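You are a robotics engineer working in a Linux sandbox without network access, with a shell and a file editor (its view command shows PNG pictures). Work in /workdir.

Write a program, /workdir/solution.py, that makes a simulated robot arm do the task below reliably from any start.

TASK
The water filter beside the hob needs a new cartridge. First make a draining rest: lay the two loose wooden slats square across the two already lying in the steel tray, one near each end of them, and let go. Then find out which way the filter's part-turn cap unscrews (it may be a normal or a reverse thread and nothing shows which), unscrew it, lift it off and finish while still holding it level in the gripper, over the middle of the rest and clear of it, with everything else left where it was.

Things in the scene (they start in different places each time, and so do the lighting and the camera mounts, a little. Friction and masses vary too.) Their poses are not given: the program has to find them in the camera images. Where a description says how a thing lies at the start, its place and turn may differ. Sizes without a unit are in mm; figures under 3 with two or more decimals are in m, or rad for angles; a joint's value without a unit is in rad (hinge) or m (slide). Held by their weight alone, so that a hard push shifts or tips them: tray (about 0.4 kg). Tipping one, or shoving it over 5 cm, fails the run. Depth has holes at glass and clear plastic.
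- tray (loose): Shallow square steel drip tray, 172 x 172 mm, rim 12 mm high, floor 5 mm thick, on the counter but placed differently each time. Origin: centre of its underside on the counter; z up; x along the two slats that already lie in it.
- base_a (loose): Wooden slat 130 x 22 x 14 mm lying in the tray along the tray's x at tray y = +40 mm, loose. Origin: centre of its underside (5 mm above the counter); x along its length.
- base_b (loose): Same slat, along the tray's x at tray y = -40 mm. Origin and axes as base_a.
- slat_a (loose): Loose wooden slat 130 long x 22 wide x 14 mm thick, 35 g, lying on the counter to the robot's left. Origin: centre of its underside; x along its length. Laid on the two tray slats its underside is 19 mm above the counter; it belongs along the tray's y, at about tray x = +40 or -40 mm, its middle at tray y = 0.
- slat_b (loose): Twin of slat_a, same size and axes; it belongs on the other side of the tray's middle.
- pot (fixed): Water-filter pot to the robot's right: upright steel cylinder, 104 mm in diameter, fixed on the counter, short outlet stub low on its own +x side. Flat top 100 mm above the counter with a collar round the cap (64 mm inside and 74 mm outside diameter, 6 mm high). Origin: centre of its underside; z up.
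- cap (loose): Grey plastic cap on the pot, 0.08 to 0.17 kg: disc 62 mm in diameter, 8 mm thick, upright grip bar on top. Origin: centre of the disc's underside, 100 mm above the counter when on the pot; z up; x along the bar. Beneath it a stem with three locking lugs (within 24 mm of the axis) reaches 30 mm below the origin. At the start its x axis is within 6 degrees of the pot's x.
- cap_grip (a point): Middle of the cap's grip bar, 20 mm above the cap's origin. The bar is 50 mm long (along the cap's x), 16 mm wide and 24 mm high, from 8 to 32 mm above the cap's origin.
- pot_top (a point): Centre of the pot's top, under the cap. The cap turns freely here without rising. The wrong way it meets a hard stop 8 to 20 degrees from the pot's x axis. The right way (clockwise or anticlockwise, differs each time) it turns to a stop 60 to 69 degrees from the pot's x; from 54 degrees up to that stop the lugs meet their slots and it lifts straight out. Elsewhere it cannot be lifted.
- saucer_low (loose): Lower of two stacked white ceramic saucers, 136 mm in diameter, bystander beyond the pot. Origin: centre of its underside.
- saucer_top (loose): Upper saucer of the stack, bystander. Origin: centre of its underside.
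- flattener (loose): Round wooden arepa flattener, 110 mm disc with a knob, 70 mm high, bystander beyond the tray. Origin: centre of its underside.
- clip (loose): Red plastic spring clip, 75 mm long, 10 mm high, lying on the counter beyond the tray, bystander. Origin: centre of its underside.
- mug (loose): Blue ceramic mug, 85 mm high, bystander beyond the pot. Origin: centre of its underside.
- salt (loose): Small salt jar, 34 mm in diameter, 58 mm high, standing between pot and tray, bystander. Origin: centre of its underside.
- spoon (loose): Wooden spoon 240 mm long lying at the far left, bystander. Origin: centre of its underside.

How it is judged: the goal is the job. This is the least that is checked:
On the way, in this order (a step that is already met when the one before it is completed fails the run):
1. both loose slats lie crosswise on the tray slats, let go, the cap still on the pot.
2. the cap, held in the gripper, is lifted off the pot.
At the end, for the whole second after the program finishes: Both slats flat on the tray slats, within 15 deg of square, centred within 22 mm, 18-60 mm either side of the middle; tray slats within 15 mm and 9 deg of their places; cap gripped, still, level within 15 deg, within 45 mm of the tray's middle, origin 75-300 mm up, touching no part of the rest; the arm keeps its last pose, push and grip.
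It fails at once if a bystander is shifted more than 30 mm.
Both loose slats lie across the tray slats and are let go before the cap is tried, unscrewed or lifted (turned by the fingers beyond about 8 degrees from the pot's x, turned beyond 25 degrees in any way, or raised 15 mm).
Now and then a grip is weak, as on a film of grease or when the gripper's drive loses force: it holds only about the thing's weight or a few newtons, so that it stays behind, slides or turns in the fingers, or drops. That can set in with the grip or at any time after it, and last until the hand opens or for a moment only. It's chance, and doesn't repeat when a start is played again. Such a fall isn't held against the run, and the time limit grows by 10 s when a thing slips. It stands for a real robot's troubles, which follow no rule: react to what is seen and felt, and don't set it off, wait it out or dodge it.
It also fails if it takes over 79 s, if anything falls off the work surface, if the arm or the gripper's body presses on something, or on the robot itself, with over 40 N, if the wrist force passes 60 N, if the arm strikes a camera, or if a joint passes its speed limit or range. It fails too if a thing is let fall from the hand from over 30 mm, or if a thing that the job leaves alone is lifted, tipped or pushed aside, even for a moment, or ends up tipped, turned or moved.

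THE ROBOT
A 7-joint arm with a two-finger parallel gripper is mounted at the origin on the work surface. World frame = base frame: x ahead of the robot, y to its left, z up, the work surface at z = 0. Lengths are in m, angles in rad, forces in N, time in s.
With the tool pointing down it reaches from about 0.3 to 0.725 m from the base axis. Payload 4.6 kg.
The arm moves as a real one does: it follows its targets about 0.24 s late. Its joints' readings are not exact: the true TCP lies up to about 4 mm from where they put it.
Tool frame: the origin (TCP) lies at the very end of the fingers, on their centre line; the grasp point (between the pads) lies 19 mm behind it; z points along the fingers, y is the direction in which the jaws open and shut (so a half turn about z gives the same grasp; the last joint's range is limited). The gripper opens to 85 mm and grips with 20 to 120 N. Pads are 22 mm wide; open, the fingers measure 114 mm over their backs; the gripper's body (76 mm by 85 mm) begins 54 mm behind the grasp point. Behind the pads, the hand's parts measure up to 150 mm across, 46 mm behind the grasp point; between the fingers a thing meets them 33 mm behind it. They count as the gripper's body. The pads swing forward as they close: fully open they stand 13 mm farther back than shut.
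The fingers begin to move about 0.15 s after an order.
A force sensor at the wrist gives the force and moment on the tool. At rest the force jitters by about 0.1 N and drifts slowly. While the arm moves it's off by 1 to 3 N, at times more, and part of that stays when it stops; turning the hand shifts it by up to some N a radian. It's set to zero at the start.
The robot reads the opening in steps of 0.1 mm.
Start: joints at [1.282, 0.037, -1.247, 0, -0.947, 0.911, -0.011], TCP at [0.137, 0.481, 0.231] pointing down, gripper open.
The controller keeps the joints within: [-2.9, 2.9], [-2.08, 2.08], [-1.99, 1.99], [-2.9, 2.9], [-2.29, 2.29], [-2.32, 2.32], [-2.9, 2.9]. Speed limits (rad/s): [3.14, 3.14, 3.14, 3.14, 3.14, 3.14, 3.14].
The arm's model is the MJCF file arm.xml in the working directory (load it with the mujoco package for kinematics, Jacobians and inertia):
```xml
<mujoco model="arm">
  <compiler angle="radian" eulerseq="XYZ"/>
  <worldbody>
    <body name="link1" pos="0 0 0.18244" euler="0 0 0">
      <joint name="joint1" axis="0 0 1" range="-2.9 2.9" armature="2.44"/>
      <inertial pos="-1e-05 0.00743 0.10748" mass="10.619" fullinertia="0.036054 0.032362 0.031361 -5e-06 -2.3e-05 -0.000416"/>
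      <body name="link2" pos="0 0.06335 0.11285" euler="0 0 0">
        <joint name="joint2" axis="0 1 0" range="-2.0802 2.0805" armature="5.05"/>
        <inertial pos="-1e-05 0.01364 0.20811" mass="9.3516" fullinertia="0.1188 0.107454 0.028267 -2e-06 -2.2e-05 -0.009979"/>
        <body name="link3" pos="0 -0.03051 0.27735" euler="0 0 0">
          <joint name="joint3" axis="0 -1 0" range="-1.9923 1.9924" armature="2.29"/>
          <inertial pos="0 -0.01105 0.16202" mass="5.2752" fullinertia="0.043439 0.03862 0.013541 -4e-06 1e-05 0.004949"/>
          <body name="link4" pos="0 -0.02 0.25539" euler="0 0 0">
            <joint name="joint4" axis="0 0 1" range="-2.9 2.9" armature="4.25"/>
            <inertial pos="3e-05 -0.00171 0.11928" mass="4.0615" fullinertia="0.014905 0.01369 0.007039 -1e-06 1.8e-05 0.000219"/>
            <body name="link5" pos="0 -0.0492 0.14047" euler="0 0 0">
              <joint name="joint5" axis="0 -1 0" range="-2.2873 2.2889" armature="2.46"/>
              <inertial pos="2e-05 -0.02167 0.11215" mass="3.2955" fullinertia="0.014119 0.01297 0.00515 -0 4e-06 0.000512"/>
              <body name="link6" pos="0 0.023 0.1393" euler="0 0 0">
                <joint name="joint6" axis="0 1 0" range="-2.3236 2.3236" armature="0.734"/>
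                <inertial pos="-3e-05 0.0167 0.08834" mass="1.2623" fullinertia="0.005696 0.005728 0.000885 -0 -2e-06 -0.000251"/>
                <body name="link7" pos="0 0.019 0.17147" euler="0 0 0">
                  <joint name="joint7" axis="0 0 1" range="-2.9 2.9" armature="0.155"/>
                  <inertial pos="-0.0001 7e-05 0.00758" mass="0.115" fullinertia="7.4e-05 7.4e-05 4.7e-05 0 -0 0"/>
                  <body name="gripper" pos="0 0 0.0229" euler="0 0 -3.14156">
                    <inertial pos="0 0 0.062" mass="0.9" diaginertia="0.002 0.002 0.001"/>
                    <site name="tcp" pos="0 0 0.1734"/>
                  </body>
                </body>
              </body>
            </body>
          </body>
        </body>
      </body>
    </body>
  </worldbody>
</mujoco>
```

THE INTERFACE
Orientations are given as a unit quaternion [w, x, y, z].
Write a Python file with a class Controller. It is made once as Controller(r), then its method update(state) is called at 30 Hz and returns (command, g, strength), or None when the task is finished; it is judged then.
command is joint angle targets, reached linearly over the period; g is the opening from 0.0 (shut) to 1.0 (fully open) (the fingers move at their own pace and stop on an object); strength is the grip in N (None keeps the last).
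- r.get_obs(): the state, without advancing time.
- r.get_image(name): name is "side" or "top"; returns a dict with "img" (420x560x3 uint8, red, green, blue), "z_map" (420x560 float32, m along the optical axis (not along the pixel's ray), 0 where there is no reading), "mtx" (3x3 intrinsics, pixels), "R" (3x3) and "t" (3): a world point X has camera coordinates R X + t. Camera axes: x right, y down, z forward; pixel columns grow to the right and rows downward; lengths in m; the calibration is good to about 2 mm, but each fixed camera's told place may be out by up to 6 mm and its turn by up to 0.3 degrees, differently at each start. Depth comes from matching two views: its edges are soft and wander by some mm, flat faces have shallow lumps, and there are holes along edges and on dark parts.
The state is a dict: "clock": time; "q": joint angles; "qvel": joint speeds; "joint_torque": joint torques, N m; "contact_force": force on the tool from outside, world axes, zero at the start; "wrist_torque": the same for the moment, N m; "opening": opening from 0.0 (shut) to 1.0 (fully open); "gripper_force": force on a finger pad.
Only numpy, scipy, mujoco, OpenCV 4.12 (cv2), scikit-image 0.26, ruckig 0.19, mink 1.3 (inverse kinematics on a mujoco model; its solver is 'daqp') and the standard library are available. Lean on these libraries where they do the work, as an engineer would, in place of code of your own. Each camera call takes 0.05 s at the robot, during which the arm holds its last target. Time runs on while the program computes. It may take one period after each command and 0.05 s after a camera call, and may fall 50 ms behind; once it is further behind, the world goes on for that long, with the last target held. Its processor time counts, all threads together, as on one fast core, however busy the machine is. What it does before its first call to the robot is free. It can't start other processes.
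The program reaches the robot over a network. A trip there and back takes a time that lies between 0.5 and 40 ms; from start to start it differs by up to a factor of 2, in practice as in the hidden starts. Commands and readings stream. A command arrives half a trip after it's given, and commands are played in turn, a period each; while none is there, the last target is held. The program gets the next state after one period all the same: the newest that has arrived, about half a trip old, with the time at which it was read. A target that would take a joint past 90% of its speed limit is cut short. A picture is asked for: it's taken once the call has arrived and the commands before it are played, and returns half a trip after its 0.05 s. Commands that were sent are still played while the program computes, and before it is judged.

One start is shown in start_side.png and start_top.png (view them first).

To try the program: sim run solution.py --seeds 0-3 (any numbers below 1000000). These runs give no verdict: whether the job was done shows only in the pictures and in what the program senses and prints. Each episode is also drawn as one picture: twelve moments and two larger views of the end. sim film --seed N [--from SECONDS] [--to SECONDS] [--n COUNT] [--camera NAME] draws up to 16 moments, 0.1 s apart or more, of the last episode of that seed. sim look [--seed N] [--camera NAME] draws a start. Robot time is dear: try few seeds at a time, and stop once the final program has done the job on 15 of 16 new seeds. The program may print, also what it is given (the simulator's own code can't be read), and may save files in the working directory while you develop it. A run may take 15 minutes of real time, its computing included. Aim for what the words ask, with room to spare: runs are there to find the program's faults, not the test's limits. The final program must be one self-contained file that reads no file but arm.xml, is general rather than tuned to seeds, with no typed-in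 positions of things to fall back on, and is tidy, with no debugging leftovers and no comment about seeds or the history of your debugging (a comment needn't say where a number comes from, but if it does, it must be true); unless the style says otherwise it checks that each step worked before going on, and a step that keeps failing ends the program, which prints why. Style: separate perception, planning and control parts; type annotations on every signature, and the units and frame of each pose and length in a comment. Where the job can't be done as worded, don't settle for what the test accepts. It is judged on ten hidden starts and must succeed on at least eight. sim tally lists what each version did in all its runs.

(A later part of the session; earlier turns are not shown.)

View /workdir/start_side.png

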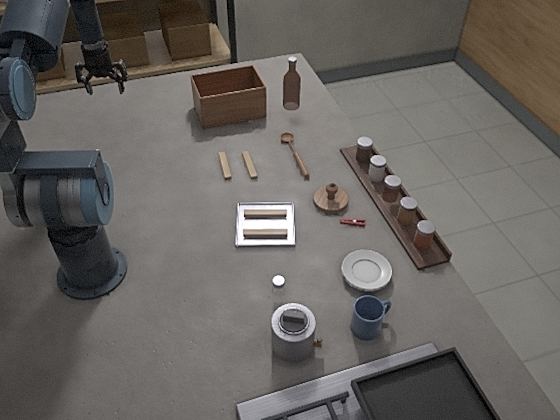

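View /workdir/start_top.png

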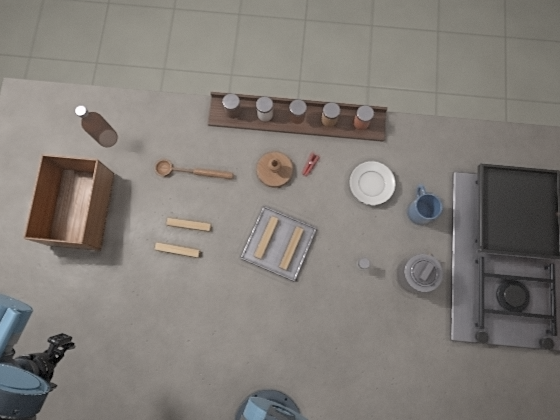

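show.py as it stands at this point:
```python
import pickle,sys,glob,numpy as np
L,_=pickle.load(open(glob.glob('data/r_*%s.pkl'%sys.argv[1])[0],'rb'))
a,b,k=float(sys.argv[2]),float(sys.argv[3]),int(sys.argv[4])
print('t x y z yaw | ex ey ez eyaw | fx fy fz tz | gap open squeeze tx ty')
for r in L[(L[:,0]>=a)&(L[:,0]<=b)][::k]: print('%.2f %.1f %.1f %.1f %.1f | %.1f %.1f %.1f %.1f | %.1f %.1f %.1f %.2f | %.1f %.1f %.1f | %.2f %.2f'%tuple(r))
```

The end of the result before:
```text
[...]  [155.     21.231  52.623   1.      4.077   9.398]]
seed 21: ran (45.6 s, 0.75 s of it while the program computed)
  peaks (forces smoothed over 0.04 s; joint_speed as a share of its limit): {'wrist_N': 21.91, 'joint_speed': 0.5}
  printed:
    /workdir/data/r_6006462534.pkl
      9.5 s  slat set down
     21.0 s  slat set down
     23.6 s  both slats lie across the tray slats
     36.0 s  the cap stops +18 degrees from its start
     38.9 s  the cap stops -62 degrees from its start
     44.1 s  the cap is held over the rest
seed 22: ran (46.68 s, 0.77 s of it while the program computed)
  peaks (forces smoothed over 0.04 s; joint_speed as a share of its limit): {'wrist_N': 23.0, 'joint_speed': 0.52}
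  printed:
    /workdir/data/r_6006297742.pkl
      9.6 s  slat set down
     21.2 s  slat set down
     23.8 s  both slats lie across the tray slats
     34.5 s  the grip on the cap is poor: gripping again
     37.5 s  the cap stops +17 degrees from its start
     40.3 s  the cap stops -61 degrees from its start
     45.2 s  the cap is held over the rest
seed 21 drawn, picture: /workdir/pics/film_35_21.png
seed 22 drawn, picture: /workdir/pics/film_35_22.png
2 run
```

```bash
cd /workdir; python show.py 2534 38.7 41.5 3; python show.py 7742 33.2 35.8 4;  python show.py 7742 40.1 42 3
```

```text
t x y z yaw | ex ey ez eyaw | fx fy fz tz | gap open squeeze tx ty
38.71 531.5 -354.6 113.0 -96.7 | 0.4 -0.5 0.5 4.5 | 9.3 -1.8 3.8 0.19 | 0.0 14.9 42.6 | -0.24 -2.08
38.81 531.5 -354.6 113.0 -98.2 | 0.6 -0.6 0.6 4.5 | 11.3 -1.7 2.9 0.22 | 0.0 14.9 42.6 | -0.32 -2.42
38.91 531.6 -354.6 113.0 -90.7 | 0.8 -0.6 0.6 -4.5 | 11.9 -1.0 3.3 0.28 | 0.0 14.9 42.8 | -0.13 -2.74
39.01 531.7 -354.6 113.0 -90.7 | 0.9 -0.5 0.7 -5.7 | 12.2 0.7 3.4 0.32 | 0.0 14.9 43.0 | 0.02 -2.80
39.11 531.7 -354.6 113.0 -90.7 | 0.8 -0.5 0.6 -3.8 | 7.6 1.1 2.5 0.10 | 0.0 14.9 42.5 | 0.15 -1.70
39.21 531.7 -354.6 113.0 -90.7 | 0.6 -0.4 0.4 -2.0 | 4.0 -0.1 4.4 0.02 | 0.0 14.9 42.6 | 0.07 -0.89
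39.31 531.8 -354.6 113.0 -90.7 | 0.4 -0.3 0.3 -0.9 | 3.7 -0.3 5.6 0.01 | 0.0 14.9 42.7 | -0.00 -0.74
39.41 531.8 -354.6 113.3 -90.7 | 0.4 -0.3 0.0 -0.4 | 3.0 -0.2 5.7 -0.01 | 0.0 14.9 42.8 | 0.08 -0.57
39.51 531.8 -354.6 113.7 -90.7 | 0.3 -0.2 -0.4 -0.2 | 2.8 -0.2 5.5 -0.01 | 0.0 14.9 42.8 | 0.08 -0.50
39.61 531.8 -354.6 114.1 -90.7 | 0.3 -0.2 -0.8 -0.1 | 2.8 -0.6 3.9 0.00 | 0.0 14.9 42.5 | 0.00 -0.52
39.71 531.8 -354.6 114.5 -90.7 | 0.2 -0.1 -1.1 -0.0 | 3.2 -0.6 1.3 0.03 | 0.0 14.9 42.2 | -0.07 -0.71
39.81 531.8 -354.6 114.9 -90.7 | 0.0 -0.0 -1.4 -0.0 | 3.8 -0.2 -1.5 0.07 | 0.0 14.9 41.8 | -0.07 -0.96
39.91 531.8 -354.6 115.3 -90.7 | -0.0 -0.0 -1.5 -0.0 | 4.2 -0.3 -1.8 0.05 | 0.0 14.9 41.8 | -0.03 -1.04
40.01 531.8 -354.6 115.7 -90.7 | -0.1 0.0 -1.5 0.0 | 4.8 -0.5 -1.9 0.05 | 0.0 14.9 41.8 | -0.04 -1.07
40.11 531.8 -354.6 116.1 -90.7 | -0.1 0.0 -1.5 0.0 | 4.5 -0.5 -1.9 0.06 | 0.0 14.9 41.8 | -0.03 -1.07
40.21 531.9 -354.6 116.5 -90.7 | -0.1 0.0 -1.5 0.0 | 4.6 -0.4 -1.8 0.06 | 0.0 14.9 41.8 | -0.02 -1.07
40.31 531.9 -354.6 116.9 -90.7 | -0.1 0.0 -1.6 0.0 | 4.9 -0.6 -1.9 0.05 | 0.0 14.9 41.8 | -0.03 -1.08
40.41 531.9 -354.6 117.3 -90.7 | -0.2 0.0 -1.6 0.0 | 4.3 -0.6 -1.9 0.06 | 0.0 14.9 41.8 | -0.03 -1.09
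40.51 531.9 -354.6 118.4 -90.7 | -0.2 0.0 -2.2 0.0 | 4.1 0.1 -1.4 0.07 | 0.0 14.9 41.8 | -0.02 -1.03
40.61 531.9 -354.6 120.9 -90.7 | -0.2 0.0 -4.2 0.0 | 3.8 -0.2 -1.7 0.05 | 0.0 14.9 41.8 | -0.02 -0.94
40.71 531.9 -354.6 123.4 -90.7 | -0.2 0.0 -5.9 0.0 | 4.1 -0.6 -1.7 0.05 | 0.0 14.9 41.8 | -0.02 -0.92
40.81 531.9 -354.6 125.9 -90.7 | -0.2 0.0 -6.8 0.0 | 3.1 -0.4 -1.7 0.04 | 0.0 14.9 41.9 | -0.03 -0.84
40.91 532.0 -354.6 128.4 -90.7 | -0.2 0.0 -7.2 0.0 | 2.5 -0.0 -1.2 0.04 | 0.0 14.9 41.9 | -0.02 -0.70
41.01 532.0 -354.6 130.9 -90.7 | -0.2 0.1 -7.3 0.0 | 1.7 0.2 -0.6 0.02 | 0.0 14.9 41.9 | 0.01 -0.46
41.11 532.0 -354.6 133.4 -90.7 | -0.5 0.2 -7.5 -0.0 | 0.2 0.5 -0.6 -0.01 | 0.0 14.9 41.9 | 0.02 -0.01
41.21 532.0 -354.6 135.9 -90.7 | -0.4 0.0 -7.5 -0.0 | 0.5 0.6 -1.0 -0.01 | 0.0 14.9 41.9 | 0.01 -0.01
41.31 532.0 -354.6 138.4 -90.7 | -0.3 -0.0 -7.5 -0.0 | 0.4 -0.2 -1.0 -0.02 | 0.0 14.9 41.9 | 0.00 -0.00
41.41 532.0 -354.6 140.9 -90.7 | -0.2 -0.1 -7.5 -0.0 | 0.5 -0.0 -1.1 -0.02 | 0.0 14.9 41.9 | 0.02 0.00
t x y z yaw | ex ey ez eyaw | fx fy fz tz | gap open squeeze tx ty
33.20 526.0 -274.8 113.0 17.8 | 1.3 -2.4 0.2 0.1 | -0.1 0.0 0.4 -0.01 | 25.0 25.0 0.0 | -0.01 -0.00
33.33 526.0 -274.8 113.0 17.8 | 0.6 -1.3 0.2 0.0 | 0.2 0.4 0.3 -0.00 | 25.0 25.0 0.0 | 0.02 0.01
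33.47 526.0 -274.8 113.0 17.8 | 0.2 -0.6 0.1 0.0 | 0.3 0.5 -0.2 -0.01 | 25.0 25.0 0.0 | 0.00 -0.01
33.60 526.0 -274.8 113.0 17.8 | 0.0 -0.3 0.0 0.0 | 0.2 0.3 0.2 -0.00 | 0.0 25.0 0.0 | 0.02 0.01
33.73 526.0 -274.8 113.0 17.8 | -0.0 -0.2 0.0 0.0 | 0.3 0.4 -0.0 -0.00 | 0.0 23.6 0.0 | 0.01 0.00
33.87 526.0 -274.8 113.0 17.8 | 0.0 -0.0 0.1 0.0 | 0.9 1.6 1.4 0.02 | 0.0 15.5 20.1 | 0.31 -0.08
34.00 526.0 -274.8 113.0 17.8 | 0.0 -0.0 0.1 0.0 | 0.6 1.8 1.8 0.00 | 0.0 15.5 20.2 | 0.34 -0.03
34.13 526.0 -274.8 113.0 17.8 | -0.0 -0.0 0.0 0.0 | 0.4 1.0 0.9 -0.00 | 0.0 15.8 6.9 | 0.13 0.01
34.27 526.0 -274.8 113.0 17.8 | -0.0 -0.0 0.0 0.0 | 0.2 0.8 1.0 0.00 | 0.0 15.8 6.7 | 0.13 0.01
34.40 526.0 -274.8 113.0 17.8 | -0.0 -0.0 0.0 0.0 | 0.2 0.7 0.9 0.00 | 0.0 15.8 6.7 | 0.11 0.02
34.53 526.0 -274.8 113.0 17.8 | -0.0 -0.0 0.0 0.0 | 0.1 0.7 0.9 -0.01 | 38.0 15.8 6.7 | 0.11 0.02
34.67 526.0 -274.8 113.0 17.8 | -0.0 -0.0 0.0 -0.0 | 0.1 0.6 0.9 0.00 | 38.0 15.8 6.7 | 0.13 0.00
34.80 526.0 -274.8 113.0 17.8 | -0.0 -0.0 0.0 -0.0 | 0.4 0.4 0.1 -0.01 | 38.0 26.5 0.0 | 0.02 0.00
34.93 526.0 -274.8 113.0 17.8 | -0.0 -0.0 -0.0 -0.0 | 0.4 0.5 0.1 -0.01 | 38.0 38.0 0.0 | 0.01 0.00
35.07 526.0 -274.8 113.0 17.8 | -0.0 0.0 -0.0 0.0 | 0.3 0.5 0.3 -0.01 | 38.0 38.0 0.0 | 0.01 -0.01
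35.20 526.0 -274.8 113.0 17.8 | 0.0 0.1 -0.0 0.0 | -0.3 -0.0 -0.0 0.00 | 0.0 38.0 0.0 | 0.01 -0.01
35.33 526.0 -274.8 113.0 17.8 | 0.0 0.1 -0.0 0.0 | -0.2 0.0 -0.1 -0.01 | 0.0 36.7 0.0 | 0.00 -0.01
35.47 526.0 -274.8 113.0 17.8 | 0.0 0.1 -0.0 0.0 | 0.1 -0.0 0.1 -0.00 | 0.0 17.4 0.0 | 0.00 0.00
35.60 526.0 -274.8 113.0 17.8 | 0.0 0.0 0.1 0.0 | -0.3 -0.1 1.9 -0.00 | 0.0 15.3 22.5 | 0.06 0.06
35.73 526.0 -274.8 113.0 17.8 | 0.0 0.0 0.1 0.0 | -0.1 -0.3 1.7 0.00 | 0.0 15.3 22.5 | 0.05 0.06
t x y z yaw | ex ey ez eyaw | fx fy fz tz | gap open squeeze tx ty
40.10 526.0 -274.1 113.0 -45.2 | 0.6 0.5 0.1 4.7 | -0.6 7.4 12.1 0.15 | 0.0 14.9 43.3 | 1.49 0.14
40.20 526.0 -274.0 113.0 -46.7 | 0.7 0.5 0.1 4.6 | 1.9 7.4 10.7 0.19 | 0.0 14.9 43.1 | 1.56 -0.20
40.30 526.0 -274.0 113.0 -39.5 | 0.8 0.6 0.2 -4.0 | 6.2 6.6 10.3 0.28 | 0.0 14.9 43.1 | 1.46 -1.06
40.40 526.1 -273.9 113.0 -39.5 | 1.0 0.7 0.2 -5.5 | 7.0 7.4 10.3 0.33 | 0.0 14.9 43.2 | 1.62 -1.34
40.50 526.1 -273.9 113.0 -39.5 | 0.9 0.8 0.2 -4.6 | 3.5 4.9 7.7 0.03 | 0.0 14.9 42.7 | 1.05 -0.62
40.60 526.1 -273.9 113.0 -39.5 | 0.8 0.8 0.1 -2.5 | 0.5 0.8 8.4 -0.05 | 0.0 14.9 42.8 | 0.27 0.13
40.70 526.1 -273.9 113.0 -39.5 | 0.8 0.7 0.1 -1.2 | 0.3 0.2 7.8 -0.04 | 0.0 14.9 42.8 | 0.21 0.10
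40.80 526.1 -273.9 113.1 -39.5 | 0.8 0.7 0.0 -0.5 | 0.4 0.2 8.0 -0.04 | 0.0 14.9 42.8 | 0.20 0.11
40.90 526.1 -273.9 113.5 -39.5 | 0.8 0.7 -0.4 -0.2 | 0.6 0.7 8.0 -0.04 | 0.0 14.9 42.8 | 0.21 0.10
41.00 526.1 -273.9 113.9 -39.5 | 0.8 0.7 -0.8 -0.0 | 0.4 1.0 8.2 -0.05 | 0.0 14.9 42.8 | 0.20 0.10
41.10 526.1 -273.9 114.3 -39.5 | 0.8 0.7 -1.2 0.0 | 0.2 0.7 8.1 -0.03 | 0.0 14.9 42.8 | 0.19 0.11
41.20 526.1 -273.9 114.7 -39.5 | 0.8 0.7 -1.6 0.0 | 0.3 0.7 6.9 -0.04 | 0.0 14.9 42.6 | 0.21 0.11
41.30 526.1 -273.9 115.1 -39.5 | 0.8 0.7 -2.0 0.0 | 1.9 0.4 5.4 -0.02 | 0.0 14.9 42.4 | 0.08 -0.24
41.40 526.1 -273.9 115.5 -39.5 | 0.5 0.8 -2.3 0.1 | 0.7 0.2 1.6 0.00 | 0.0 14.9 41.9 | 0.01 -0.09
41.50 526.1 -273.9 115.9 -39.5 | -0.2 0.9 -2.5 0.1 | 0.0 0.8 -1.6 0.00 | 0.0 14.9 41.6 | 0.02 0.01
41.60 526.1 -273.9 116.3 -39.5 | -0.2 0.6 -2.1 0.1 | 0.4 0.1 -1.4 0.01 | 0.0 14.9 41.6 | 0.02 -0.01
41.70 526.1 -273.9 116.7 -39.5 | -0.0 0.5 -1.7 0.1 | 0.7 1.2 -1.7 0.02 | 0.0 14.9 41.5 | 0.26 -0.07
41.80 526.1 -273.9 117.1 -39.5 | 0.0 0.5 -1.5 0.1 | 0.6 1.6 -1.7 0.00 | 0.0 14.9 41.5 | 0.32 -0.07
41.90 526.1 -273.9 118.2 -39.5 | 0.0 0.4 -2.1 0.1 | 0.9 2.1 -1.7 0.01 | 0.0 14.9 41.4 | 0.51 -0.13
42.00 526.1 -273.9 120.7 -39.5 | 0.0 0.4 -4.2 0.0 | 0.8 3.2 -1.9 0.02 | 0.0 14.9 41.4 | 0.65 -0.13
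```

```bash
cd /workdir; md5sum solution.py; sim run solution.py --seeds 100-107
```

```text
65f897c2de24abb9b599c26338b12748  solution.py
seed 100: ran (48.46 s, 0.7 s of it while the program computed)
  peaks (forces smoothed over 0.04 s; joint_speed as a share of its limit): {'wrist_N': 17.81, 'joint_speed': 0.55}
  printed:
      9.1 s  slat set down
     20.6 s  slat set down
     23.3 s  both slats lie across the tray slats
     34.4 s  the grip on the cap is poor: gripping again
     36.0 s  the grip on the cap is poor: gripping again
     38.6 s  the cap stops +10 degrees from its start
     41.7 s  the cap stops -69 degrees from its start
     47.1 s  the cap is held over the rest
seed 101: ran (45.55 s, 0.7 s of it while the program computed)
  peaks (forces smoothed over 0.04 s; joint_speed as a share of its limit): {'wrist_N': 22.68, 'joint_speed': 0.52}
  printed:
      9.5 s  slat set down
     21.6 s  slat set down
     24.4 s  both slats lie across the tray slats
     39.1 s  the cap stops +62 degrees from its start
     44.2 s  the cap is held over the rest
seed 102: ran (51.3 s, 0.79 s of it while the program computed)
  peaks (forces smoothed over 0.04 s; joint_speed as a share of its limit): {'wrist_N': 23.64, 'joint_speed': 0.62}
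  printed:
      9.7 s  slat set down
     22.1 s  slat set down
     25.0 s  both slats lie across the tray slats
     39.9 s  the cap stops +64 degrees from its start
     41.4 s  the grip on the cap is poor: gripping again
     43.0 s  the grip on the cap is poor: gripping again
     45.1 s  the cap stops +63 degrees from its start
     50.0 s  the cap is held over the rest
seed 103: ran (44.9 s, 0.71 s of it while the program computed)
  peaks (forces smoothed over 0.04 s; joint_speed as a share of its limit): {'wrist_N': 21.63, 'joint_speed': 0.55}
  printed:
      9.1 s  slat set down
     20.7 s  slat set down
     23.4 s  both slats lie across the tray slats
     35.7 s  the cap stops +20 degrees from its start
     38.3 s  the cap stops -58 degrees from its start
     43.6 s  the cap is held over the rest
seed 104: ran (50.65 s, 0.83 s of it while the program computed)
  peaks (forces smoothed over 0.04 s; joint_speed as a share of its limit): {'wrist_N': 18.33, 'joint_speed': 0.5}
  printed:
      4.8 s  the grip on the slat is poor: leaving it to start again
     16.4 s  slat set down
     27.9 s  slat set down
     30.6 s  both slats lie across the tray slats
     42.0 s  the cap stops +10 degrees from its start
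     44.5 s  the cap stops -60 degrees from its start
     49.3 s  the cap is held over the rest
seed 105: ran (50.71 s, 0.69 s of it while the program computed)
  peaks (forces smoothed over 0.04 s; joint_speed as a share of its limit): {'wrist_N': 21.04, 'joint_speed': 0.59}
  printed:
     10.0 s  slat set down
     22.2 s  slat set down
     25.0 s  both slats lie across the tray slats
     40.4 s  the cap stops +65 degrees from its start
     41.9 s  the grip on the cap is poor: gripping again
     44.0 s  the cap stops +65 degrees from its start
     49.4 s  the cap is held over the rest
seed 106: ran (52.81 s, 0.82 s of it while the program computed)
  peaks (forces smoothed over 0.04 s; joint_speed as a share of its limit): {'wrist_N': 17.53, 'joint_speed': 0.52}
  printed:
      5.0 s  the grip on the slat is poor: leaving it to start again
     17.3 s  slat set down
     28.9 s  slat set down
     31.4 s  both slats lie across the tray slats
     43.4 s  the cap stops +14 degrees from its start
     46.3 s  the cap stops -65 degrees from its start
     51.5 s  the cap is held over the rest
seed 107: ran (47.2 s, 0.68 s of it while the program computed)
  peaks (forces smoothed over 0.04 s; joint_speed as a share of its limit): {'wrist_N': 17.62, 'joint_speed': 0.59}
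  printed:
      9.8 s  slat set down
     22.1 s  slat set down
     24.9 s  both slats lie across the tray slats
     40.5 s  the cap stops +69 degrees from its start
     45.9 s  the cap is held over the rest
seed 100 drawn, picture: /workdir/pics/film_43_100.png
seed 101 drawn, picture: /workdir/pics/film_43_101.png
seed 102 drawn, picture: /workdir/pics/film_43_102.png
seed 103 drawn, picture: /workdir/pics/film_43_103.png
seed 104 drawn, picture: /workdir/pics/film_43_104.png
seed 105 drawn, picture: /workdir/pics/film_43_105.png
seed 106 drawn, picture: /workdir/pics/film_43_106.png
seed 107 drawn, picture: /workdir/pics/film_43_107.png
8 run
```

```bash
cd /workdir; mkdir -p keep; cp pics/film_43_* keep/; sim run dev.py --seeds 100,102,105 | grep -v slat
```

```text
seed 100: ran (45.48 s, 0.68 s of it while the program computed)
  peaks (forces smoothed over 0.04 s; joint_speed as a share of its limit): {'wrist_N': 17.76, 'joint_speed': 0.55}
  printed:
    /workdir/data/r_6240364663.pkl
     35.4 s  the cap stops +12 degrees from its start
     38.6 s  the cap stops -69 degrees from its start
     44.0 s  the cap is held over the rest
seed 102: ran (46.08 s, 0.78 s of it while the program computed)
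  peaks (forces smoothed over 0.04 s; joint_speed as a share of its limit): {'wrist_N': 24.06, 'joint_speed': 0.62}
  printed:
    /workdir/data/r_6240330213.pkl
     39.7 s  the cap stops +60 degrees from its start
     44.6 s  the cap is held over the rest
seed 105: ran (46.69 s, 0.66 s of it while the program computed)
  peaks (forces smoothed over 0.04 s; joint_speed as a share of its limit): {'wrist_N': 19.14, 'joint_speed': 0.59}
  printed:
    /workdir/data/r_6240322504.pkl
     40.4 s  the cap stops +64 degrees from its start
     45.2 s  the cap is held over the rest
seed 100 drawn, picture: /workdir/pics/film_46_100.png
seed 102 drawn, picture: /workdir/pics/film_46_102.png
seed 105 drawn, picture: /workdir/pics/film_46_105.png
3 run
```

```bash
cd /workdir; python show.py 0213 39.2 41.3 3; python show.py 2504 40.1 41.8 3; python show.py 4663 33 35.6 3
```

```text
t x y z yaw | ex ey ez eyaw | fx fy fz tz | gap open squeeze tx ty
39.22 351.8 -273.9 113.0 43.8 | 0.2 -0.4 0.2 -4.8 | 0.5 -0.1 6.1 -0.05 | 0.0 14.9 41.7 | 0.00 -0.22
39.32 351.8 -273.9 113.0 45.3 | 0.2 -0.4 0.2 -4.7 | 0.5 -0.5 6.8 -0.05 | 0.0 14.9 41.7 | -0.00 -0.22
39.42 351.8 -273.9 113.0 46.8 | 0.2 -0.4 0.2 -4.7 | 0.4 -0.8 6.6 -0.03 | 0.0 14.9 41.7 | -0.00 -0.23
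39.52 351.8 -273.9 113.0 48.3 | 0.3 -0.5 0.2 -4.7 | 1.9 -0.3 5.7 -0.06 | 0.0 14.9 41.6 | -0.08 -0.62
39.62 351.8 -273.9 113.0 49.8 | 0.5 -0.6 0.2 -4.7 | 5.4 -1.6 6.5 -0.15 | 0.0 14.9 41.8 | -0.26 -1.20
39.72 351.8 -273.9 113.0 42.6 | 0.7 -0.7 0.3 4.0 | 8.2 -1.4 7.4 -0.30 | 0.0 14.9 42.0 | -0.29 -1.77
39.82 351.9 -273.9 113.0 42.6 | 0.8 -0.8 0.3 5.5 | 9.2 0.3 9.7 -0.53 | 0.0 14.9 42.6 | -0.06 -2.14
39.92 351.9 -273.9 113.0 42.6 | 0.9 -0.8 0.4 5.0 | 8.4 -0.9 7.7 -0.09 | 0.0 14.9 41.9 | -0.23 -1.84
40.02 351.9 -273.9 113.0 42.6 | 0.7 -0.7 0.3 2.8 | 0.1 -0.7 2.1 -0.00 | 0.0 14.9 41.2 | -0.02 -0.00
40.12 351.9 -273.9 113.0 42.6 | 0.4 -0.5 0.3 1.3 | -0.7 -0.3 2.7 0.01 | 0.0 14.9 41.3 | 0.05 0.01
40.22 351.9 -273.9 112.9 42.6 | 0.2 -0.4 0.3 0.6 | -0.5 -0.1 3.5 0.02 | 0.0 14.9 41.4 | 0.06 -0.02
40.32 351.9 -273.9 113.3 42.6 | 0.1 -0.3 -0.1 0.3 | -0.4 -0.2 7.4 0.03 | 0.0 14.9 41.9 | 0.06 -0.10
40.42 351.9 -273.9 113.7 42.6 | 0.1 -0.3 -0.5 0.1 | -0.4 0.2 8.2 0.04 | 0.0 14.9 42.0 | 0.13 -0.08
40.52 351.9 -273.9 114.1 42.6 | 0.1 -0.3 -0.9 0.1 | 0.3 -0.1 7.5 0.02 | 0.0 14.9 41.9 | 0.07 -0.20
40.62 351.9 -273.9 114.5 42.6 | 0.1 -0.3 -1.3 0.0 | 0.8 -0.5 7.1 -0.00 | 0.0 14.9 41.9 | -0.05 -0.33
40.72 351.9 -273.9 114.9 42.6 | -0.0 -0.2 -1.6 0.0 | 1.7 -0.6 3.0 -0.04 | 0.0 14.9 41.3 | -0.09 -0.46
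40.82 351.9 -273.9 115.3 42.6 | -0.1 -0.1 -1.8 0.0 | 2.3 -2.1 -1.4 -0.05 | 0.0 14.9 40.7 | -0.51 -0.55
40.92 351.9 -273.9 115.7 42.6 | -0.2 -0.1 -1.7 0.0 | 2.0 -2.0 -1.7 -0.06 | 0.0 14.9 40.7 | -0.52 -0.53
41.02 351.9 -273.9 116.1 42.6 | -0.2 -0.1 -1.6 0.0 | 2.2 -1.9 -1.6 -0.07 | 0.0 14.9 40.7 | -0.52 -0.54
41.12 351.9 -273.9 116.5 42.6 | -0.2 -0.1 -1.5 0.0 | 1.8 -1.9 -1.6 -0.05 | 0.0 14.9 40.7 | -0.52 -0.53
41.22 352.0 -273.9 116.9 42.6 | -0.2 -0.1 -1.5 0.0 | 1.8 -2.1 -1.8 -0.06 | 0.0 14.9 40.7 | -0.52 -0.54
t x y z yaw | ex ey ez eyaw | fx fy fz tz | gap open squeeze tx ty
40.11 614.2 -251.2 113.0 68.0 | 0.1 0.0 0.1 -4.5 | 0.0 1.1 6.4 -0.04 | 0.0 14.9 43.0 | 0.18 -0.03
40.21 614.2 -251.2 113.0 69.5 | 0.1 0.0 0.1 -4.5 | -0.9 0.9 6.8 -0.04 | 0.0 14.9 43.0 | 0.20 -0.04
40.31 614.2 -251.2 113.0 71.0 | 0.1 0.0 0.1 -4.5 | 0.1 0.6 6.4 -0.05 | 0.0 14.9 43.0 | 0.21 -0.02
40.41 614.2 -251.1 113.0 64.0 | 0.2 -0.0 0.1 4.0 | 3.9 4.6 5.9 -0.28 | 0.0 14.9 43.1 | 0.83 -0.80
40.51 614.2 -251.1 113.0 64.0 | 0.3 0.0 0.2 5.5 | 4.8 5.3 11.8 -0.56 | 0.0 14.9 44.3 | 1.02 -1.10
40.61 614.3 -251.1 113.0 64.0 | 0.3 0.0 0.2 4.6 | 4.6 3.7 10.4 -0.09 | 0.0 14.9 43.5 | 0.83 -1.06
40.71 614.3 -251.1 113.0 64.0 | 0.2 0.0 0.1 2.6 | -1.5 2.9 8.0 0.05 | 0.0 14.9 43.1 | 0.53 0.06
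40.81 614.3 -251.1 113.0 64.0 | 0.2 0.0 0.1 1.3 | -1.3 2.0 9.1 0.05 | 0.0 14.9 43.2 | 0.47 0.09
40.91 614.3 -251.1 113.1 64.0 | 0.2 0.0 -0.0 0.7 | -1.1 2.2 9.1 0.06 | 0.0 14.9 43.2 | 0.46 0.07
41.01 614.3 -251.1 113.5 64.0 | 0.2 0.0 -0.4 0.4 | -1.3 1.9 8.7 0.04 | 0.0 14.9 43.2 | 0.44 0.08
41.11 614.3 -251.1 113.9 64.0 | 0.2 0.0 -0.8 0.2 | -1.0 1.9 8.7 0.05 | 0.0 14.9 43.2 | 0.45 0.08
41.21 614.3 -251.1 114.3 64.0 | 0.2 0.0 -1.2 0.2 | -1.1 2.2 8.7 0.05 | 0.0 14.9 43.2 | 0.45 0.08
41.31 614.3 -251.1 114.7 64.0 | 0.2 0.0 -1.6 0.1 | 0.3 1.5 8.0 0.02 | 0.0 14.9 43.1 | 0.30 -0.19
41.41 614.3 -251.1 115.1 64.0 | 0.1 0.1 -2.0 0.1 | 0.7 0.2 4.2 -0.01 | 0.0 14.9 42.6 | 0.07 -0.27
41.51 614.3 -251.1 115.5 64.0 | -0.3 0.2 -2.3 0.1 | -0.0 0.2 -0.6 -0.00 | 0.0 14.9 42.0 | 0.01 -0.06
41.61 614.3 -251.1 115.9 64.0 | -0.5 0.3 -2.3 0.1 | -0.2 0.5 -1.9 -0.01 | 0.0 14.9 41.8 | 0.01 0.00
41.71 614.3 -251.1 116.3 64.0 | -0.4 0.3 -2.1 0.0 | -0.1 0.3 -2.3 0.00 | 0.0 14.9 41.8 | 0.00 0.00
t x y z yaw | ex ey ez eyaw | fx fy fz tz | gap open squeeze tx ty
33.00 521.1 -377.4 113.0 -37.8 | -0.5 -1.0 -0.0 0.0 | -1.2 1.4 -0.4 -0.00 | 22.9 19.0 0.0 | 0.09 0.06
33.10 521.1 -377.4 113.0 -37.8 | -0.8 -1.4 0.0 -0.0 | -0.7 0.4 -0.0 -0.01 | 22.9 23.0 0.0 | -0.01 0.01
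33.20 521.1 -377.4 113.0 -37.8 | -0.6 -1.1 0.0 -0.1 | -0.5 0.6 -0.4 -0.00 | 22.9 23.0 0.0 | 0.02 0.01
33.30 521.1 -377.4 113.0 -37.8 | -0.2 -0.6 0.0 -0.0 | -0.4 0.4 -0.3 -0.01 | 22.9 23.0 0.0 | 0.01 0.01
33.40 521.1 -377.4 113.0 -37.8 | -0.1 -0.4 0.0 -0.0 | -0.2 0.2 -0.3 0.01 | 0.0 23.0 0.0 | 0.01 0.01
33.50 521.1 -377.4 113.0 -37.8 | -0.0 -0.2 0.0 -0.0 | -0.2 0.3 -0.2 -0.01 | 0.0 23.0 0.0 | 0.01 0.00
33.60 521.1 -377.4 113.0 -37.8 | -0.0 -0.1 -0.0 -0.0 | -0.2 0.2 -0.4 -0.00 | 0.0 17.1 0.0 | 0.02 0.01
33.70 521.1 -377.4 113.0 -37.8 | 0.1 -0.0 0.1 0.0 | 1.0 -0.2 2.9 0.02 | 0.0 15.3 23.5 | -0.00 -0.29
33.80 521.1 -377.4 113.0 -37.8 | 0.1 -0.0 0.1 0.0 | 0.9 -0.3 3.1 0.00 | 0.0 15.3 23.5 | -0.02 -0.30
33.90 521.1 -377.4 113.0 -37.8 | 0.1 -0.0 0.1 0.0 | 0.9 -0.3 3.1 0.01 | 0.0 15.3 23.5 | -0.02 -0.29
34.00 521.1 -377.4 113.0 -37.8 | 0.1 -0.0 0.1 0.0 | 1.1 -0.3 3.1 0.02 | 0.0 15.3 23.5 | -0.04 -0.30
34.10 521.1 -377.4 113.0 -37.8 | 0.1 -0.0 0.1 0.0 | 1.6 -0.0 4.9 0.00 | 0.0 14.9 42.1 | 0.02 -0.39
34.20 521.1 -377.4 113.0 -37.8 | 0.1 -0.0 0.1 0.0 | 1.4 -0.2 4.6 -0.00 | 0.0 14.9 42.1 | 0.03 -0.38
34.30 521.1 -377.4 113.0 -37.8 | 0.1 -0.0 0.1 0.0 | 1.5 -0.4 4.9 0.01 | 0.0 14.9 42.1 | 0.03 -0.38
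34.40 521.1 -377.4 113.0 -36.8 | 0.1 -0.0 0.1 -1.0 | 1.4 -0.3 4.8 -0.00 | 0.0 14.9 42.1 | 0.03 -0.38
34.50 521.1 -377.4 113.0 -35.3 | 0.1 -0.0 0.1 -2.5 | 1.5 -0.3 4.7 0.00 | 0.0 14.9 42.1 | 0.04 -0.38
34.60 521.1 -377.4 113.0 -33.8 | 0.1 -0.0 0.1 -3.5 | 1.5 0.8 5.1 -0.04 | 0.0 14.9 42.1 | 0.18 -0.33
34.70 521.1 -377.4 113.0 -32.3 | 0.1 0.0 0.1 -4.1 | 0.4 0.8 5.0 -0.04 | 0.0 14.9 42.2 | 0.19 -0.28
34.80 521.1 -377.4 113.0 -30.8 | 0.1 0.0 0.1 -4.3 | 1.1 0.2 5.3 -0.04 | 0.0 14.9 42.2 | 0.20 -0.28
34.90 521.1 -377.4 113.0 -29.3 | 0.1 0.0 0.1 -4.5 | 0.8 0.4 4.7 -0.04 | 0.0 14.9 42.2 | 0.18 -0.27
35.00 521.1 -377.4 113.0 -27.8 | 0.1 0.0 0.1 -4.5 | 0.7 0.4 4.9 -0.04 | 0.0 14.9 42.2 | 0.18 -0.25
35.10 521.1 -377.4 113.0 -26.3 | 0.1 0.0 0.1 -4.5 | 1.0 0.9 5.3 -0.03 | 0.0 14.9 42.2 | 0.15 -0.25
35.20 521.1 -377.4 113.0 -24.8 | 0.1 0.0 0.1 -4.5 | 0.7 0.4 5.2 -0.04 | 0.0 14.9 42.2 | 0.16 -0.25
35.30 521.1 -377.4 113.0 -23.3 | 0.1 0.0 0.1 -4.5 | 0.9 0.7 5.2 -0.04 | 0.0 14.9 42.2 | 0.19 -0.31
35.40 521.1 -377.4 113.0 -21.8 | 0.1 -0.1 0.2 -4.6 | 3.7 -2.1 5.2 -0.23 | 0.0 14.9 42.2 | -0.49 -0.75
35.50 521.1 -377.4 113.0 -33.4 | 0.1 -0.2 0.3 8.5 | 4.9 -3.8 5.8 -0.49 | 0.0 14.9 42.4 | -0.89 -0.91
35.60 521.2 -377.4 113.0 -36.9 | 0.1 -0.2 0.4 12.3 | 5.8 -4.8 4.8 -0.20 | 0.0 14.9 42.1 | -1.16 -1.06
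```

```bash
cd /workdir; sim run solution.py --seeds 108-115 | tee last.txt | grep -v drawn; cp $(grep -o '/workdir/pics/.*png' last.txt) keep/; python - <<'E'
import cv2,glob,numpy as np
fs=sorted(glob.glob('keep/*.png'),key=lambda f:f[-7:]);t=[]
for f in fs:
    im=cv2.imread(f)[675+110:675+410,600+170:600+500];im=cv2.resize(im,None,fx=1.6,fy=1.6,interpolation=cv2.INTER_CUBIC)
    cv2.putText(im,f[-7:-4],(5,25),0,.8,(0,255,255),2);t.append(im)
cv2.imwrite('v.png',np.vstack([np.hstack(t[i:i+4]) for i in range(0,16,4)]))
E
```

View /workdir/v.png

```text
seed 108: ran (46.0 s, 0.71 s of it while the program computed)
  peaks (forces smoothed over 0.04 s; joint_speed as a share of its limit): {'wrist_N': 19.22, 'joint_speed': 0.5}
  printed:
      9.7 s  slat set down
     21.8 s  slat set down
     24.5 s  both slats lie across the tray slats
     39.7 s  the cap stops +63 degrees from its start
     44.7 s  the cap is held over the rest
seed 109: ran (43.89 s, 0.62 s of it while the program computed)
  peaks (forces smoothed over 0.04 s; joint_speed as a share of its limit): {'wrist_N': 23.55, 'joint_speed': 0.57}
  printed:
      9.0 s  slat set down
     20.1 s  slat set down
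     22.6 s  both slats lie across the tray slats
     34.3 s  the cap stops +11 degrees from its start
     37.3 s  the cap stops -67 degrees from its start
     42.6 s  the cap is held over the rest
seed 110: ran (44.88 s, 0.73 s of it while the program computed)
  peaks (forces smoothed over 0.04 s; joint_speed as a share of its limit): {'wrist_N': 22.7, 'joint_speed': 0.55}
  printed:
      9.6 s  slat set down
     21.1 s  slat set down
     23.7 s  both slats lie across the tray slats
     35.5 s  the cap stops +16 degrees from its start
     38.4 s  the cap stops -63 degrees from its start
     43.5 s  the cap is held over the rest
seed 111: ran (44.84 s, 0.72 s of it while the program computed)
  peaks (forces smoothed over 0.04 s; joint_speed as a share of its limit): {'wrist_N': 20.88, 'joint_speed': 0.53}
  printed:
      9.4 s  slat set down
     20.6 s  slat set down
     23.2 s  both slats lie across the tray slats
     35.7 s  the cap stops +21 degrees from its start
     38.3 s  the cap stops -55 degrees from its start
     43.5 s  the cap is held over the rest
seed 112: ran (47.51 s, 0.69 s of it while the program computed)
  peaks (forces smoothed over 0.04 s; joint_speed as a share of its limit): {'wrist_N': 18.79, 'joint_speed': 0.5}
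  printed:
      9.3 s  slat set down
     21.0 s  slat set down
     23.7 s  both slats lie across the tray slats
     35.1 s  the grip on the cap is poor: gripping again
     38.2 s  the cap stops +19 degrees from its start
     40.9 s  the cap stops -59 degrees from its start
     46.2 s  the cap is held over the rest
seed 113: ran (46.26 s, 0.71 s of it while the program computed)
  peaks (forces smoothed over 0.04 s; joint_speed as a share of its limit): {'wrist_N': 18.51, 'joint_speed': 0.56}
  printed:
      9.2 s  slat set down
     21.3 s  slat set down
     24.2 s  both slats lie across the tray slats
     39.2 s  the cap stops +65 degrees from its start
     44.9 s  the cap is held over the rest
seed 114: ran (46.49 s, 0.68 s of it while the program computed)
  peaks (forces smoothed over 0.04 s; joint_speed as a share of its limit): {'wrist_N': 17.98, 'joint_speed': 0.5}
  printed:
      9.3 s  slat set down
     21.2 s  slat set down
     23.8 s  both slats lie across the tray slats
     34.5 s  the grip on the cap is poor: gripping again
     37.1 s  the cap stops +12 degrees from its start
     40.2 s  the cap stops -68 degrees from its start
     45.2 s  the cap is held over the rest
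seed 115: ran (55.83 s, 0.87 s of it while the program computed)
  peaks (forces smoothed over 0.04 s; joint_speed as a share of its limit): {'wrist_N': 20.01, 'joint_speed': 0.5}
  printed:
      5.5 s  the grip on the slat is poor: leaving it to start again
     20.5 s  slat set down
     32.4 s  slat set down
     35.0 s  both slats lie across the tray slats
     49.5 s  the cap stops +60 degrees from its start
     54.5 s  the cap is held over the rest
8 run
```

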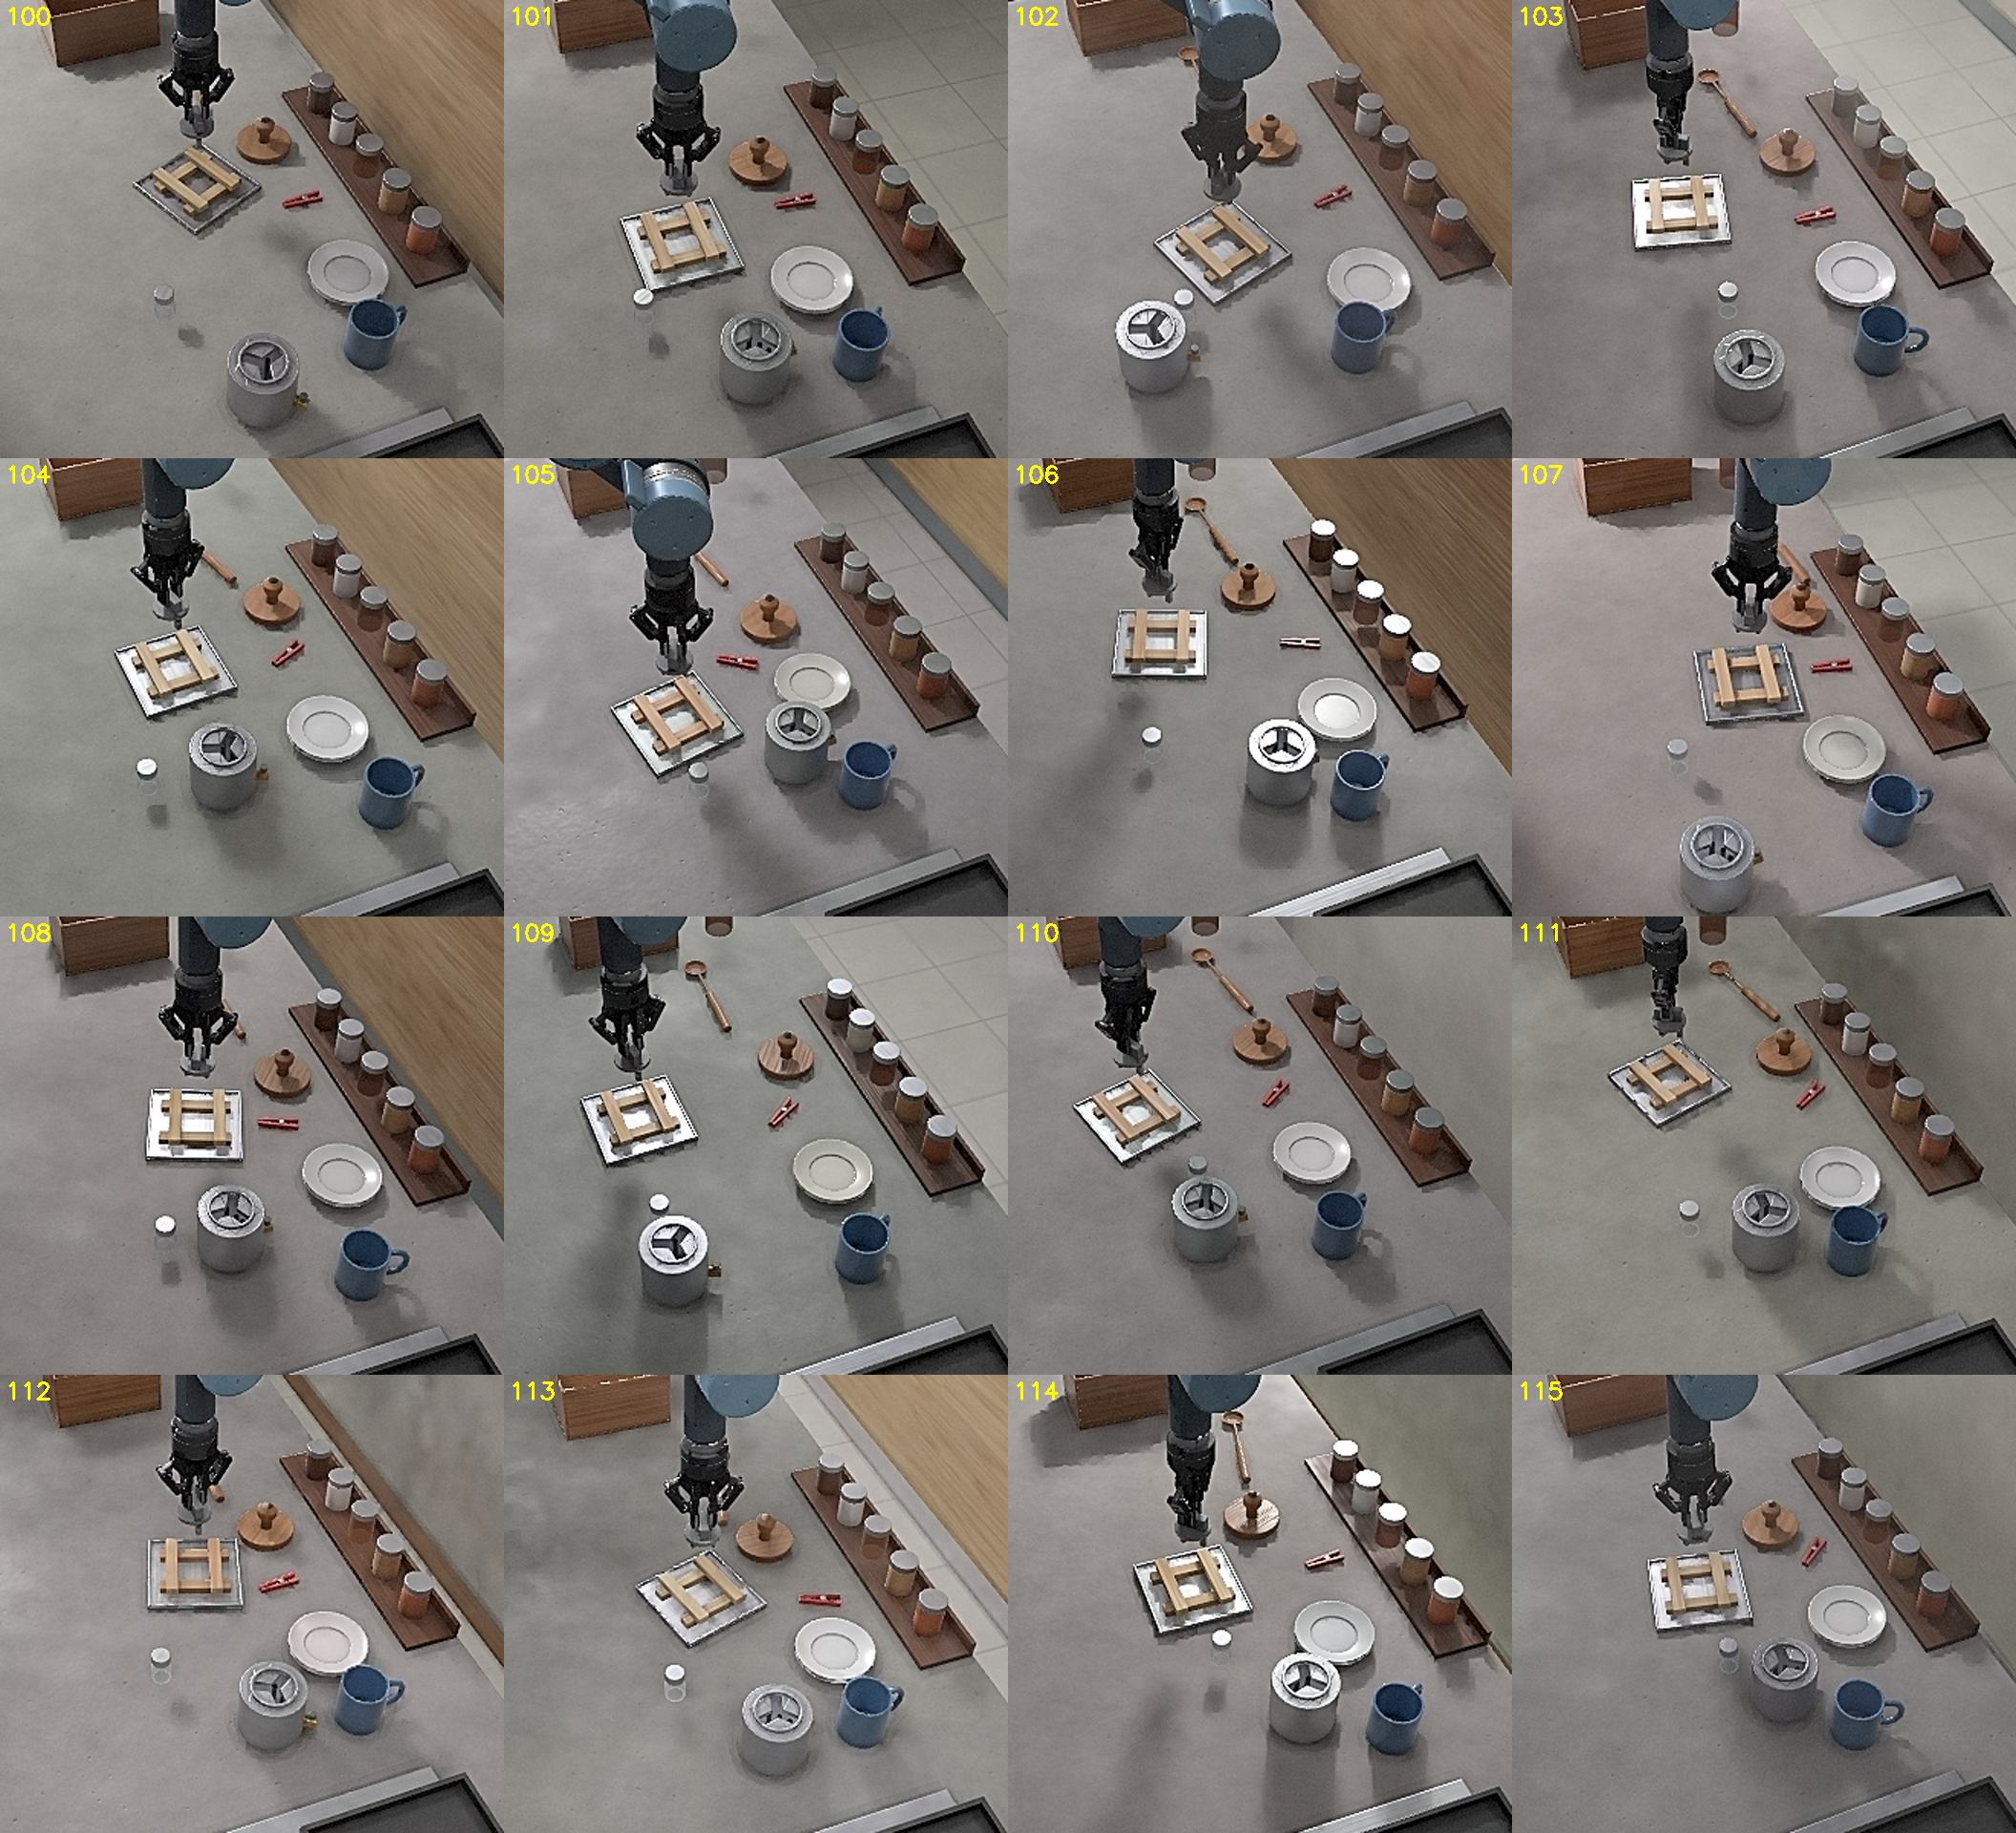

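```bash
cd /workdir; python - <<'E'
import pickle,glob,cv2,numpy as np,ast
o=[]
for k in '2534 7742 4663 0213 2504 8247'.split():
    L,ims=pickle.load(open(glob.glob('data/r_*%s.pkl'%k)[0],'rb'));s=[i['img'] for n,i in ims if n=='side']
    a,b=[cv2.GaussianBlur(x.astype('f4'),(0,0),.7) for x in(s[0],s[-1])]
    o.append(np.clip(128+2*(b*np.median(a/(b+1))-a),0,255)[90:400,150:480,::-1])
cv2.imwrite('v.png',cv2.resize(np.vstack([np.hstack(o[:3]),np.hstack(o[3:])]).astype('u1'),None,fx=1.7,fy=1.7))
t=ast.parse(open('solution.py').read())
print([f.name for f in ast.walk(t) if isinstance(f,ast.FunctionDef) and (f.returns is None or any(a.annotation is None and a.arg!='self' for a in f.args.args))])
E
md5sum solution.py; grep -niE 'seed|debug|pickle|open\(' solution.py; wc -l solution.py; sim tally
```

View /workdir/v.png

```text
[]
65f897c2de24abb9b599c26338b12748  solution.py
891 solution.py
version 1, grab.py: 8 runs, on seeds 0-7; peak wrist force 0 N, highest fall 0 mm, largest shift of a thing to be left alone 0 mm
version 2, probe.py: 1 runs, on seeds 0; peak wrist force 58 N, highest fall 0 mm, largest shift of a thing to be left alone 0 mm
version 3, dev.py: 2 runs, on seeds 0-1; peak wrist force 17 N, highest fall 0 mm, largest shift of a thing to be left alone 0 mm
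version 4, dev.py: 6 runs, on seeds 1-6; peak wrist force 18 N, highest fall 0 mm, largest shift of a thing to be left alone 3 mm
version 5, devdrop.py: 4 runs, on seeds 7-10; peak wrist force 18 N, highest fall 96 mm, largest shift of a thing to be left alone 0 mm
version 6, devdrop.py: 6 runs, on seeds 11-16; peak wrist force 21 N, highest fall 22 mm, largest shift of a thing to be left alone 0 mm
version 7, devdrop.py: 4 runs, on seeds 15-18; peak wrist force 20 N, highest fall 28 mm, largest shift of a thing to be left alone 0 mm
version 8, devc0.py: 1 runs, on seeds 19; peak wrist force 21 N, highest fall 0 mm, largest shift of a thing to be left alone 0 mm
version 9, devc1.py: 1 runs, on seeds 20; peak wrist force 24 N, highest fall 0 mm, largest shift of a thing to be left alone 0 mm
version 10, dev.py: 5 runs, on seeds 21-22,100,102,105; peak wrist force 24 N, highest fall 0 mm, largest shift of a thing to be left alone 0 mm
version 11, solution.py as it stands: 16 runs, on seeds 100-115; peak wrist force 24 N, highest fall 0 mm, largest shift of a thing to be left alone 0 mm
```

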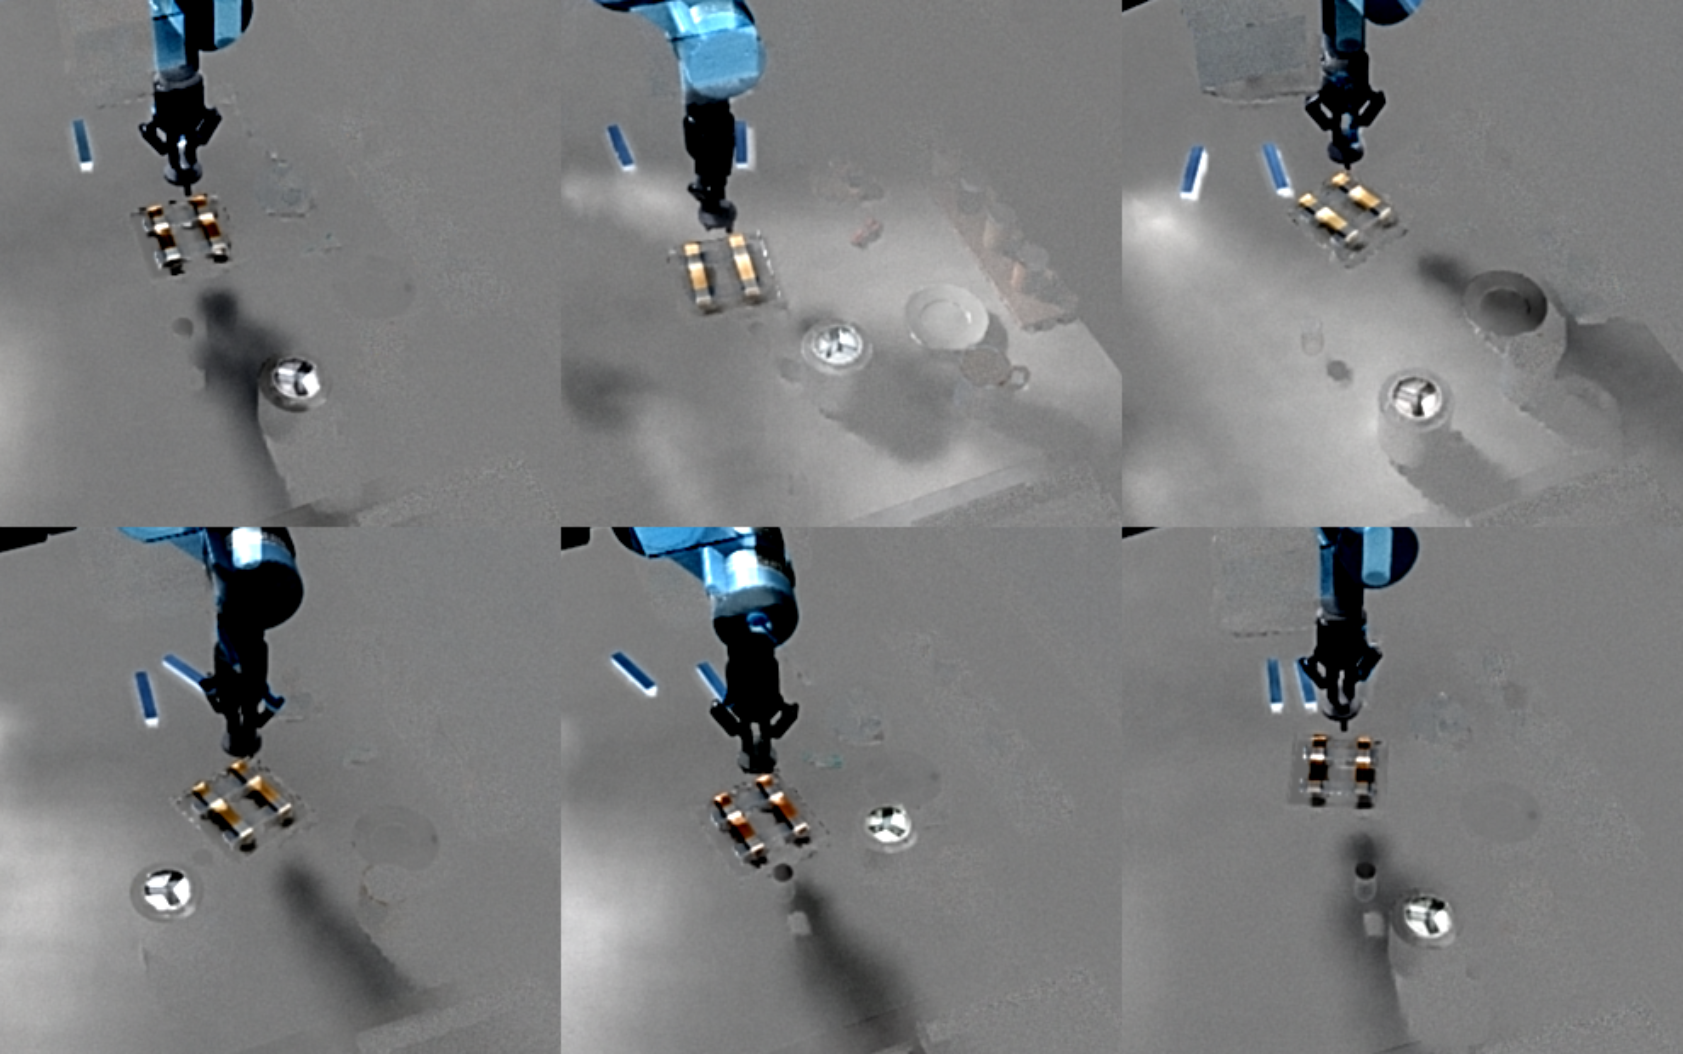

